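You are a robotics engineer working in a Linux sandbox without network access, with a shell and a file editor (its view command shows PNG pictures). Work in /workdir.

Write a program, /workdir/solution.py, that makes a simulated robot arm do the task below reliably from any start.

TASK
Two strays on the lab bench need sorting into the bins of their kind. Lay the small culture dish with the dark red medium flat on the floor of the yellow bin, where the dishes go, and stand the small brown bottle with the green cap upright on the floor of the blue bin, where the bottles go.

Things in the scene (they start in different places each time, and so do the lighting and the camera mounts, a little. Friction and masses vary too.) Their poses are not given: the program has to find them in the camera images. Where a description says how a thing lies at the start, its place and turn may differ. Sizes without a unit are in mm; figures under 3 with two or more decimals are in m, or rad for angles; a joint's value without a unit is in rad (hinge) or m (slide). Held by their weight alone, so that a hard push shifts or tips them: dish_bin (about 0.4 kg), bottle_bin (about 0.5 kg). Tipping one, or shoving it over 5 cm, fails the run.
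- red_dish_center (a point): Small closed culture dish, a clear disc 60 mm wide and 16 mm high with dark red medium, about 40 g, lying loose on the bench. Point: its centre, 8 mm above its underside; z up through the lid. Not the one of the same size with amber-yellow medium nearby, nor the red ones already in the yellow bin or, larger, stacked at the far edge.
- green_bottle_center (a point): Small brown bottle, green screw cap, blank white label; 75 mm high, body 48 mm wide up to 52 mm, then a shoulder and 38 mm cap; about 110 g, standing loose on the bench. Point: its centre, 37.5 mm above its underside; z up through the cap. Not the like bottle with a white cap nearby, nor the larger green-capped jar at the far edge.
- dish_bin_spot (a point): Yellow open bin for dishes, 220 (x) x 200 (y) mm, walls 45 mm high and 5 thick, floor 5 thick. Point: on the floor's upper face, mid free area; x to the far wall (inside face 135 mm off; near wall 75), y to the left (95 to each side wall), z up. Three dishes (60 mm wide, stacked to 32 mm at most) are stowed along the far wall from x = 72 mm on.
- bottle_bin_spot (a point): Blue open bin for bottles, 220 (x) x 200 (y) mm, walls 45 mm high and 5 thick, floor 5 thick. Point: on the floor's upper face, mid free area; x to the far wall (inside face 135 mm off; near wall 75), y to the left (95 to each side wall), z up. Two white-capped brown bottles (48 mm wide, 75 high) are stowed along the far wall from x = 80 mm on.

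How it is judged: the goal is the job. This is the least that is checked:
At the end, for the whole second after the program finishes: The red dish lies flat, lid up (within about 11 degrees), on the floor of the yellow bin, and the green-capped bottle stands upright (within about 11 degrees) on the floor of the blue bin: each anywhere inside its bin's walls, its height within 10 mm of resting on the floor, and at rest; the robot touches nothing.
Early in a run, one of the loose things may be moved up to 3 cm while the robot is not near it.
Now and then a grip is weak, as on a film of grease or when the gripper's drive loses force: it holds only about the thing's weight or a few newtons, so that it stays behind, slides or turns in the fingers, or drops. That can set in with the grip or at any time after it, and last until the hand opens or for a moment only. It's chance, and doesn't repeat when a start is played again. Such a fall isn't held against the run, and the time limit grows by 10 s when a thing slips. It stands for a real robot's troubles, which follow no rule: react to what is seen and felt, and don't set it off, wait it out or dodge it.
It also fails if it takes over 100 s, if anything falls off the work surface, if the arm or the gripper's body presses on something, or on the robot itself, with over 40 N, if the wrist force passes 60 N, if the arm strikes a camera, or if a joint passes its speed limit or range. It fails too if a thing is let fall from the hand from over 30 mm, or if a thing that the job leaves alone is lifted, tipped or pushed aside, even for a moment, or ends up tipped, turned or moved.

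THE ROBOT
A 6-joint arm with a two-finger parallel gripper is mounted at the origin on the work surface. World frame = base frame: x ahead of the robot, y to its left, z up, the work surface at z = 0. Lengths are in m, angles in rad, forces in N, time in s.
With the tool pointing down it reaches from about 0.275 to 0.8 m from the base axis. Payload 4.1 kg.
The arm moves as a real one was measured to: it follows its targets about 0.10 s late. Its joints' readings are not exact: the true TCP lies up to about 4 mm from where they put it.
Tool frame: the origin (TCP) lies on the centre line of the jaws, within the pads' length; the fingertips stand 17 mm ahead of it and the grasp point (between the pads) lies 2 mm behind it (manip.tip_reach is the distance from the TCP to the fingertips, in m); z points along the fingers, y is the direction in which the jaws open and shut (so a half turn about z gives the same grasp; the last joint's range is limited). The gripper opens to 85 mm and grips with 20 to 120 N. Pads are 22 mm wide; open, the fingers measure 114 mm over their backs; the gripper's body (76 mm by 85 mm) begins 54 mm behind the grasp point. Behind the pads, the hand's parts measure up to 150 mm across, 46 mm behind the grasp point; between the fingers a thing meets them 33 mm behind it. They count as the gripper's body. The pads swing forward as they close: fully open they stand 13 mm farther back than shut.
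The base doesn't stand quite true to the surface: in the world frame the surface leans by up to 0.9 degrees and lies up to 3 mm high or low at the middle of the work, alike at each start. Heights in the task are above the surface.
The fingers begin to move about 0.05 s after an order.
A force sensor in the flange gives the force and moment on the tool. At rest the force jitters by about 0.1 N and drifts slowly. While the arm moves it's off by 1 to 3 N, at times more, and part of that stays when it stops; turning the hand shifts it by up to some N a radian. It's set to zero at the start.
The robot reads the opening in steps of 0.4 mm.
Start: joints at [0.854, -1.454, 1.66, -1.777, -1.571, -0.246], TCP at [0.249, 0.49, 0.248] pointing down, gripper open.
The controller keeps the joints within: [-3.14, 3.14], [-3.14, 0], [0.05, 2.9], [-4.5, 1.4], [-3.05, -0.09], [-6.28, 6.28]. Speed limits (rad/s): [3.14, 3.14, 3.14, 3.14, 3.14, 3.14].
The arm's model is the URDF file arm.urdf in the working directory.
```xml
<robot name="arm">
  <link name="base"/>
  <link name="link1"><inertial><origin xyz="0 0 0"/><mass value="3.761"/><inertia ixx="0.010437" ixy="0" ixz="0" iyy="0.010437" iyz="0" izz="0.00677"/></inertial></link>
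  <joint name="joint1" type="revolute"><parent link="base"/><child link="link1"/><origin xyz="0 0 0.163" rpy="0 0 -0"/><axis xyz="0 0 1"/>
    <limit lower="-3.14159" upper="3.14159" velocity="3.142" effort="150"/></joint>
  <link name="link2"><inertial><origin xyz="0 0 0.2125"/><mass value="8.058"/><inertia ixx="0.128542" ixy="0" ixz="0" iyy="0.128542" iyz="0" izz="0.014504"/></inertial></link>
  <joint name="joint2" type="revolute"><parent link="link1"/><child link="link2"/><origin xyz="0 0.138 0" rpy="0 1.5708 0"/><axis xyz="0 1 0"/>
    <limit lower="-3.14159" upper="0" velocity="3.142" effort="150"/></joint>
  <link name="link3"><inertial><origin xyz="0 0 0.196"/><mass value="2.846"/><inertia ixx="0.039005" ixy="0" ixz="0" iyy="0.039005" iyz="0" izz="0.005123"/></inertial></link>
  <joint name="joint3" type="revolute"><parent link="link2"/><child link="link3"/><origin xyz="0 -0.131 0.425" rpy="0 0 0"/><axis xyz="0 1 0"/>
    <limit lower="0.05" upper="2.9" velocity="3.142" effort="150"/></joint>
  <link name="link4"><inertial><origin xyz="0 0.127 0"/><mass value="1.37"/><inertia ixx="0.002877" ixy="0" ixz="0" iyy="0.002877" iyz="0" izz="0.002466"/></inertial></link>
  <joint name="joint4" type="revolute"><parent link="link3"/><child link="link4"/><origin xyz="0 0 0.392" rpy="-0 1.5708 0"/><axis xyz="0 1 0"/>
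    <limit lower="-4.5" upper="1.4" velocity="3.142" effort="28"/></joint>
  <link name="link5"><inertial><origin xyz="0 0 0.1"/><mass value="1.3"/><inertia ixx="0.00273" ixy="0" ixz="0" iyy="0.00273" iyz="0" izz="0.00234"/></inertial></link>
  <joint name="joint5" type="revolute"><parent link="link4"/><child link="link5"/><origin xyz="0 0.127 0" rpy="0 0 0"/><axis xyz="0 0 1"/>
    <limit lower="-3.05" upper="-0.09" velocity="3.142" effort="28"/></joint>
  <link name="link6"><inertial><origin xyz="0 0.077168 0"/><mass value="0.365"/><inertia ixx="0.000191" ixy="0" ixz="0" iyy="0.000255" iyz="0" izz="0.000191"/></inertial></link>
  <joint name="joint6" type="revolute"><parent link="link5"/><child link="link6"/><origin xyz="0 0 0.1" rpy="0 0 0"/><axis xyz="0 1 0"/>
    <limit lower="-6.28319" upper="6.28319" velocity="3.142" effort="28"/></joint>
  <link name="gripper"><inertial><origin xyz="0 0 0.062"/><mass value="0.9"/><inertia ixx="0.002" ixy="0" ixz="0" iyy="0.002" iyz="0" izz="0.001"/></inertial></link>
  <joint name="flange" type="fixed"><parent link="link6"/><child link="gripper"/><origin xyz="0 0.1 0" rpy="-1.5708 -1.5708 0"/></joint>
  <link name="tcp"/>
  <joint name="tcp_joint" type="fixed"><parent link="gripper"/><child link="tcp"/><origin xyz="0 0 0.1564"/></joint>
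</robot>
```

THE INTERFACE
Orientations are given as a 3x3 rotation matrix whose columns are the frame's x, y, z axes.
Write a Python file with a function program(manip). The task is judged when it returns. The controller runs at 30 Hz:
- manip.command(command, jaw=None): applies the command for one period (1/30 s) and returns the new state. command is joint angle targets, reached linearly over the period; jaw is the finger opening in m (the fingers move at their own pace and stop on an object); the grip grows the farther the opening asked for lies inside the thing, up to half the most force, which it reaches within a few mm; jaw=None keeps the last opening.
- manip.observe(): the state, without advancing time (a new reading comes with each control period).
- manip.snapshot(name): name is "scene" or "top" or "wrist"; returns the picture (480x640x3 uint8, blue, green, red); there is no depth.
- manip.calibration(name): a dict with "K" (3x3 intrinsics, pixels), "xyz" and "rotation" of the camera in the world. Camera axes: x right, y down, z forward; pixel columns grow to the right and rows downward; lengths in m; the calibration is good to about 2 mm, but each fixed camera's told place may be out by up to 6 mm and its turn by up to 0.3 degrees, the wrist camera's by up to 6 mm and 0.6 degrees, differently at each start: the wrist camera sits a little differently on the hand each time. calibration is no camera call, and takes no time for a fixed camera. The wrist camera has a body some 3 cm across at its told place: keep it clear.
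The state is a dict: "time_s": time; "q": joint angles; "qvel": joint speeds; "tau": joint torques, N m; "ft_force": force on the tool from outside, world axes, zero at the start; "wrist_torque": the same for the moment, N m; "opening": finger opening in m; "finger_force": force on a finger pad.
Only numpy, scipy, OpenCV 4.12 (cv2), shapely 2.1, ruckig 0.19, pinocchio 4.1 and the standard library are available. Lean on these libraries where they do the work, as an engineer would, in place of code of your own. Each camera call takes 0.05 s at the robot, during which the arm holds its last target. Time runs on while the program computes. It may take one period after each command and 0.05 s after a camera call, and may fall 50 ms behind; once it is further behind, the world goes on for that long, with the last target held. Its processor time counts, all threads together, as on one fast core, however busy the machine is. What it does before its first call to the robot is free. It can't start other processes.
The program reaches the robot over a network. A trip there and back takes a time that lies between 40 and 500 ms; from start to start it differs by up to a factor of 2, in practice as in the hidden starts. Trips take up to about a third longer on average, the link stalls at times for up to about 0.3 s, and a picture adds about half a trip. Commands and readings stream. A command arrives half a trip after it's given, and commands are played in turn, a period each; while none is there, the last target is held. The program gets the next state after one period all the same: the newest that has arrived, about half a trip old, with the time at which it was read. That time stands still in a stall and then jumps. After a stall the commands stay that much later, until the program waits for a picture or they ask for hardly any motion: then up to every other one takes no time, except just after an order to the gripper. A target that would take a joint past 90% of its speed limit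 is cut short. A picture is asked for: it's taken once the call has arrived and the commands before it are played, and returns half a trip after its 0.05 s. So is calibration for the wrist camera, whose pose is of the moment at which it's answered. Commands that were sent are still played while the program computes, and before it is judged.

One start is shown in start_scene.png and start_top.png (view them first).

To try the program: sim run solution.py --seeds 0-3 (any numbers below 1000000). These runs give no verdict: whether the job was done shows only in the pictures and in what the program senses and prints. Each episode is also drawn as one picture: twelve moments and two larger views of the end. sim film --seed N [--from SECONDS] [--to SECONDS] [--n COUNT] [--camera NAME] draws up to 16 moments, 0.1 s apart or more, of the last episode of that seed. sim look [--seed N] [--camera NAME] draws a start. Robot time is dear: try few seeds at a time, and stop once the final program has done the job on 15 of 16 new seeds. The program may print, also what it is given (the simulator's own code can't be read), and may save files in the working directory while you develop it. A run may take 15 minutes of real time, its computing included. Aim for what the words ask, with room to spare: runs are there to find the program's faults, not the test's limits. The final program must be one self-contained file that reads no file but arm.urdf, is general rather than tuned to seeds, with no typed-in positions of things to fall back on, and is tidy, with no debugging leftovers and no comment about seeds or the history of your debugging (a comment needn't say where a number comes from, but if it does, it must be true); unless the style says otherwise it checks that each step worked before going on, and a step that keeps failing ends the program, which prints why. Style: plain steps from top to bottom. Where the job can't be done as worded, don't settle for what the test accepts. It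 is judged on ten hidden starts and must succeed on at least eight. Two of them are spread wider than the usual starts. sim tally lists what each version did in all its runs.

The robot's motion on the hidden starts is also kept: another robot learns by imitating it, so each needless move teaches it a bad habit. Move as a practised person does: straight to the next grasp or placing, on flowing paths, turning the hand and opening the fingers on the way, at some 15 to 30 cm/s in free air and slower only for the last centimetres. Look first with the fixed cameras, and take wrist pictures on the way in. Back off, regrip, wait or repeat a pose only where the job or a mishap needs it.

View /workdir/start_scene.png

View /workdir/start_top.png

```bash
cd /workdir; ls -la; sim --help; sim run --help; sim look --help; sim film --help; nproc
```

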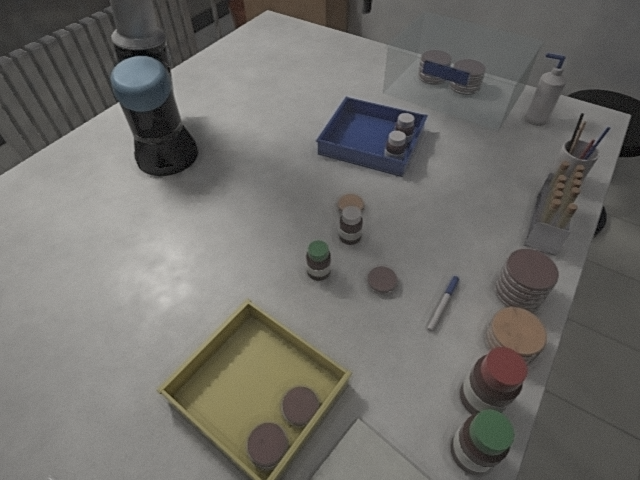

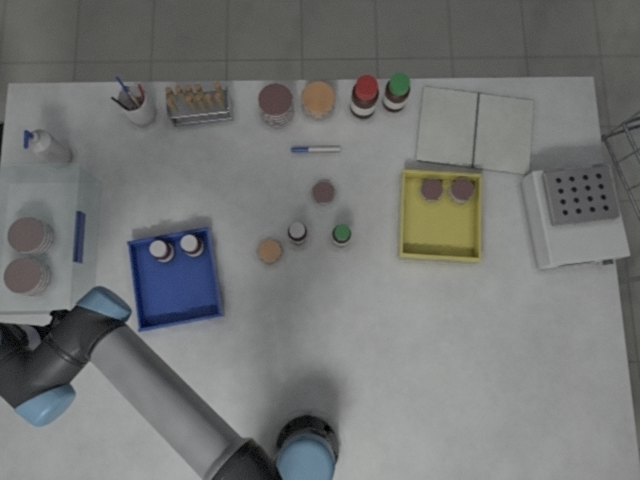

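```text
total 780
drwxr-xr-x  3 agent agent   4096 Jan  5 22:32 .
drwxr-xr-x 23 root  root    4096 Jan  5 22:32 ..
-rw-r--r--  1 agent agent   2853 Jan  1  1970 arm.urdf
drwxr-xr-x  2 agent agent   4096 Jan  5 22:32 pics
-rw-r--r--  1 agent agent 418790 Jan  1  1970 start_scene.png
-rw-r--r--  1 agent agent 357387 Jan  1  1970 start_top.png
usage: sim [-h] {run,look,film,tally} ...

positional arguments:
  {run,look,film,tally}

options:
  -h, --help            show this help message and exit
usage: sim run [-h] [--seeds SEEDS] [--film] program

positional arguments:
  program

options:
  -h, --help     show this help message and exit
  --seeds SEEDS
  --film
usage: sim look [-h] [--seed SEED] [--camera CAMERA]

options:
  -h, --help       show this help message and exit
  --seed SEED
  --camera CAMERA
usage: sim film [-h] [--seed SEED] [--from START] [--to STOP] [--n N]
                [--camera CAMERA]

options:
  -h, --help       show this help message and exit
  --seed SEED
  --from START
  --to STOP
  --n N
  --camera CAMERA
4
```

```bash
cd /workdir; for s in 0 1 2; do sim look --seed $s; done; sim look --seed 0 --camera wrist; sim look --seed 0 --camera top; ls pics; sim tally
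```

```text
picture: /workdir/pics/look_1.png
picture: /workdir/pics/look_2.png
picture: /workdir/pics/look_3.png
picture: /workdir/pics/look_4.png
picture: /workdir/pics/look_5.png
look_1.png
look_2.png
look_3.png
look_4.png
look_5.png
no runs yet
```

View /workdir/pics/look_1.png

View /workdir/pics/look_4.png

View /workdir/pics/look_5.png

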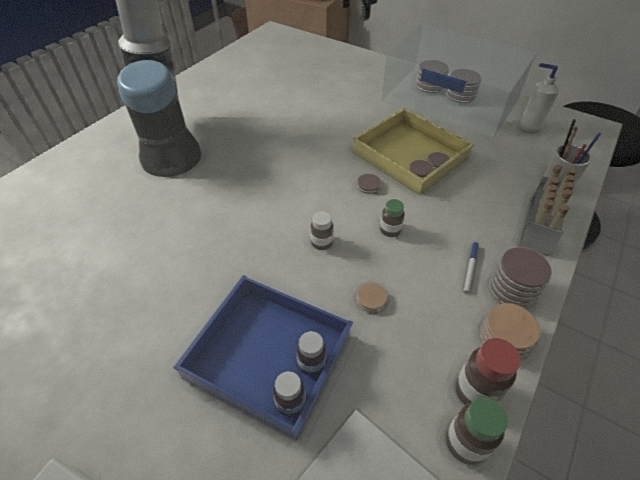

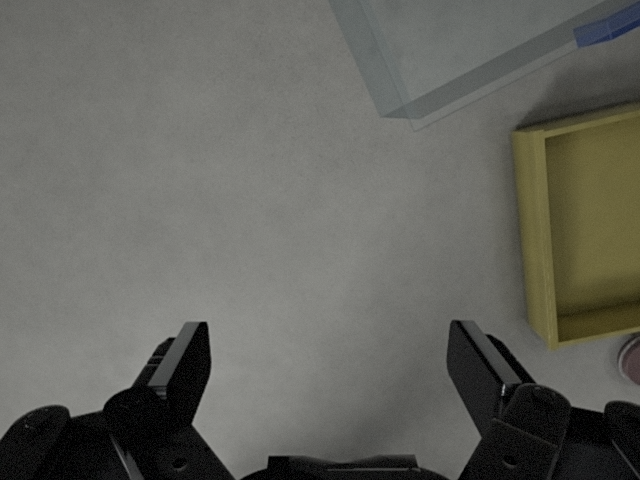

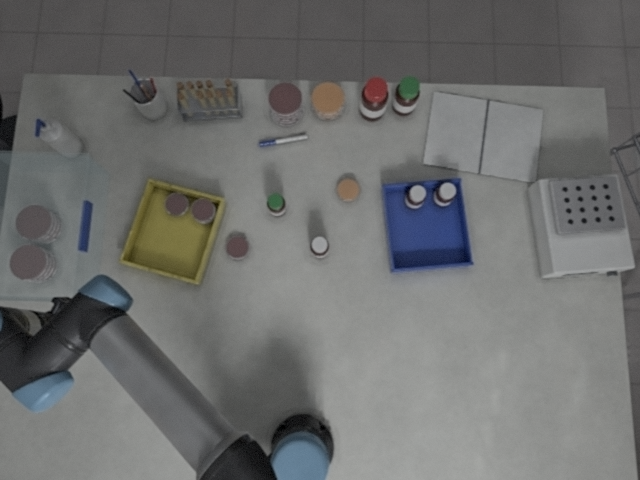

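```bash
cd /workdir; mkdir -p data; cat > cap.py <<'E'
import numpy as np, pickle, time, os
def program(manip):
    d={}
    print(manip.observe(), manip.tip_reach, [a for a in dir(manip) if a[0]!='_'])
    for n in ("top","scene","wrist"):
        d[n]=(manip.snapshot(n),); print(n,manip.observe()['time_s'])
        d[n]+=(manip.calibration(n),); print(d[n][1],manip.observe()['time_s'])
    d['s']=manip.observe()
    pickle.dump(d,open('data/cap_%d.pkl'%int(d['top'][0].sum()),'wb'))
E
sim run cap.py --seeds 0-1; ls data pics
for s in $(seq 10 33); do p=$(sim look --seed $s --camera top | cut -d' ' -f2); cp $p data/top_$s.png; done
python3 -c "
import cv2,numpy as np
im=[cv2.imread(f'data/top_{s}.png')[60:360,70:570] for s in range(10,34)]
for k in range(2): cv2.imwrite(f'm{k}.png',np.vstack([np.hstack(im[k*12+i*3:k*12+i*3+3]) for i in range(4)]))"
```

```text
seed 0: ran (2.75 s)
  peaks (forces smoothed over 0.04 s; joint_speed as a share of its limit): {'wrist_N': 0.02, 'joint_speed': 0.0}
  printed:
    {'time_s': 0.0, 'q': array([ 0.853896, -1.4535  ,  1.66002 , -1.777296, -1.5708  , -0.24612 ]), 'qvel': array([ 0.00052708, -0.00022505, -0.00071422, -0.0008388 , -0.00051391,
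           -0.00020298]), 'tau': array([ 5.84588596e-03, -2.74339904e+01, -2.26966700e+01, -2.59223195e+00,
           -1.58036090e-03,  2.57991399e-02]), 'ft_force': array([0., 0., 0.]), 'wrist_torque': array([-7.93586916e-05, -1.11660214e-03,  6.75444249e-04]), 'finger_force': 0.0, 'opening': 0.085409} 0.017 ['PlanningError', 'calibration', 'command', 'observe', 'snapshot', 'tip_reach']
    top 0.2917
    {'K': array([[542.32583313,   0.        , 322.14834619],
           [  0.        , 542.32583313, 238.44479349],
           [  0.        ,   0.        ,   1.        ]]), 'xyz': array([ 0.23809823, -0.02294673,  1.37567187]), 'rotation': array([[ 0.02140825, -0.9808697 ,  0.19348467],
           [-0.99967577, -0.02367007, -0.00938548],
           [ 0.01378573, -0.19322101, -0.98105841]])} 0.2917
    scene 0.6917
    {'K': array([[433.2916913 ,   0.        , 323.11678158],
           [  0.        , 433.2916913 , 232.5710004 ],
           [  0.        ,   0.        ,   1.        ]]), 'xyz': array([ 0.81044179, -0.52933318,  0.71594301]), 'rotation': array([[ 0.84120405,  0.40348292, -0.35996844],
           [ 0.54069331, -0.63401416,  0.55288045],
           [-0.00514726, -0.6597178 , -0.75149579]])} 0.6917
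    wrist 1.1
    {'K': array([[405.33755044,   0.        , 314.22074445],
           [  0.        , 405.33755044, 236.89333217],
           [  0.        ,   0.        ,   1.        ]]), 'xyz': array([0.28120098, 0.56046865, 0.37406274]), 'rotation': array([[ 8.90838180e-01, -4.33524541e-01, -1.35881602e-01],
           [-4.54320673e-01, -8.49894661e-01, -2.66967774e-01],
           [ 2.52033291e-04,  2.99558906e-01, -9.54077774e-01]])} 1.3333
seed 1: ran (2.8 s)
  peaks (forces smoothed over 0.04 s; joint_speed as a share of its limit): {'wrist_N': 0.02, 'joint_speed': 0.0}
  printed:
    {'time_s': 0.0, 'q': array([ 0.853896, -1.4535  ,  1.659996, -1.777308, -1.5708  , -0.246096]), 'qvel': array([ 5.67276433e-06,  1.42504722e-04, -6.03011463e-04, -5.56372460e-04,
            9.37004790e-04,  4.54917602e-04]), 'tau': array([ 1.98188227e-02, -2.75184846e+01, -2.26647789e+01, -2.58266287e+00,
            6.96226148e-02,  6.00290134e-02]), 'ft_force': array([0., 0., 0.]), 'wrist_torque': array([0.01294205, 0.00862754, 0.00487671]), 'finger_force': 0.0, 'opening': 0.085409} 0.017 ['PlanningError', 'calibration', 'command', 'observe', 'snapshot', 'tip_reach']
    top 0.2917
    {'K': array([[542.32583313,   0.        , 322.14834619],
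           [  0.        , 542.32583313, 238.44479349],
           [  0.        ,   0.        ,   1.        ]]), 'xyz': array([ 0.23739399, -0.00246143,  1.35734654]), 'rotation': array([[-0.10532463, -0.97435475,  0.19884553],
           [-0.9943959 ,  0.10135563, -0.03006374],
           [ 0.00913863, -0.20089764, -0.97956961]])} 0.2917
    scene 0.7167
    {'K': array([[433.2916913 ,   0.        , 323.11678158],
           [  0.        , 433.2916913 , 232.5710004 ],
           [  0.        ,   0.        ,   1.        ]]), 'xyz': array([ 0.79459388, -0.50858137,  0.7162194 ]), 'rotation': array([[ 0.86990416,  0.3732525 , -0.32241174],
           [ 0.49282088, -0.68409825,  0.53771476],
           [-0.01985793, -0.62665154, -0.77904654]])} 0.7167
    wrist 1.1333
    {'K': array([[405.33755044,   0.        , 314.22074445],
           [  0.        , 405.33755044, 236.89333217],
           [  0.        ,   0.        ,   1.        ]]), 'xyz': array([0.28120205, 0.5604682 , 0.37406633]), 'rotation': array([[ 8.90838169e-01, -4.33524599e-01, -1.35881487e-01],
           [-4.54320694e-01, -8.49894668e-01, -2.66967714e-01],
           [ 2.52120196e-04,  2.99558801e-01, -9.54077807e-01]])} 1.375
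2 run
data:
cap_101486532.pkl
cap_108292373.pkl

pics:
look_1.png
look_2.png
look_3.png
look_4.png
look_5.png
```

View /workdir/m0.png

View /workdir/m1.png

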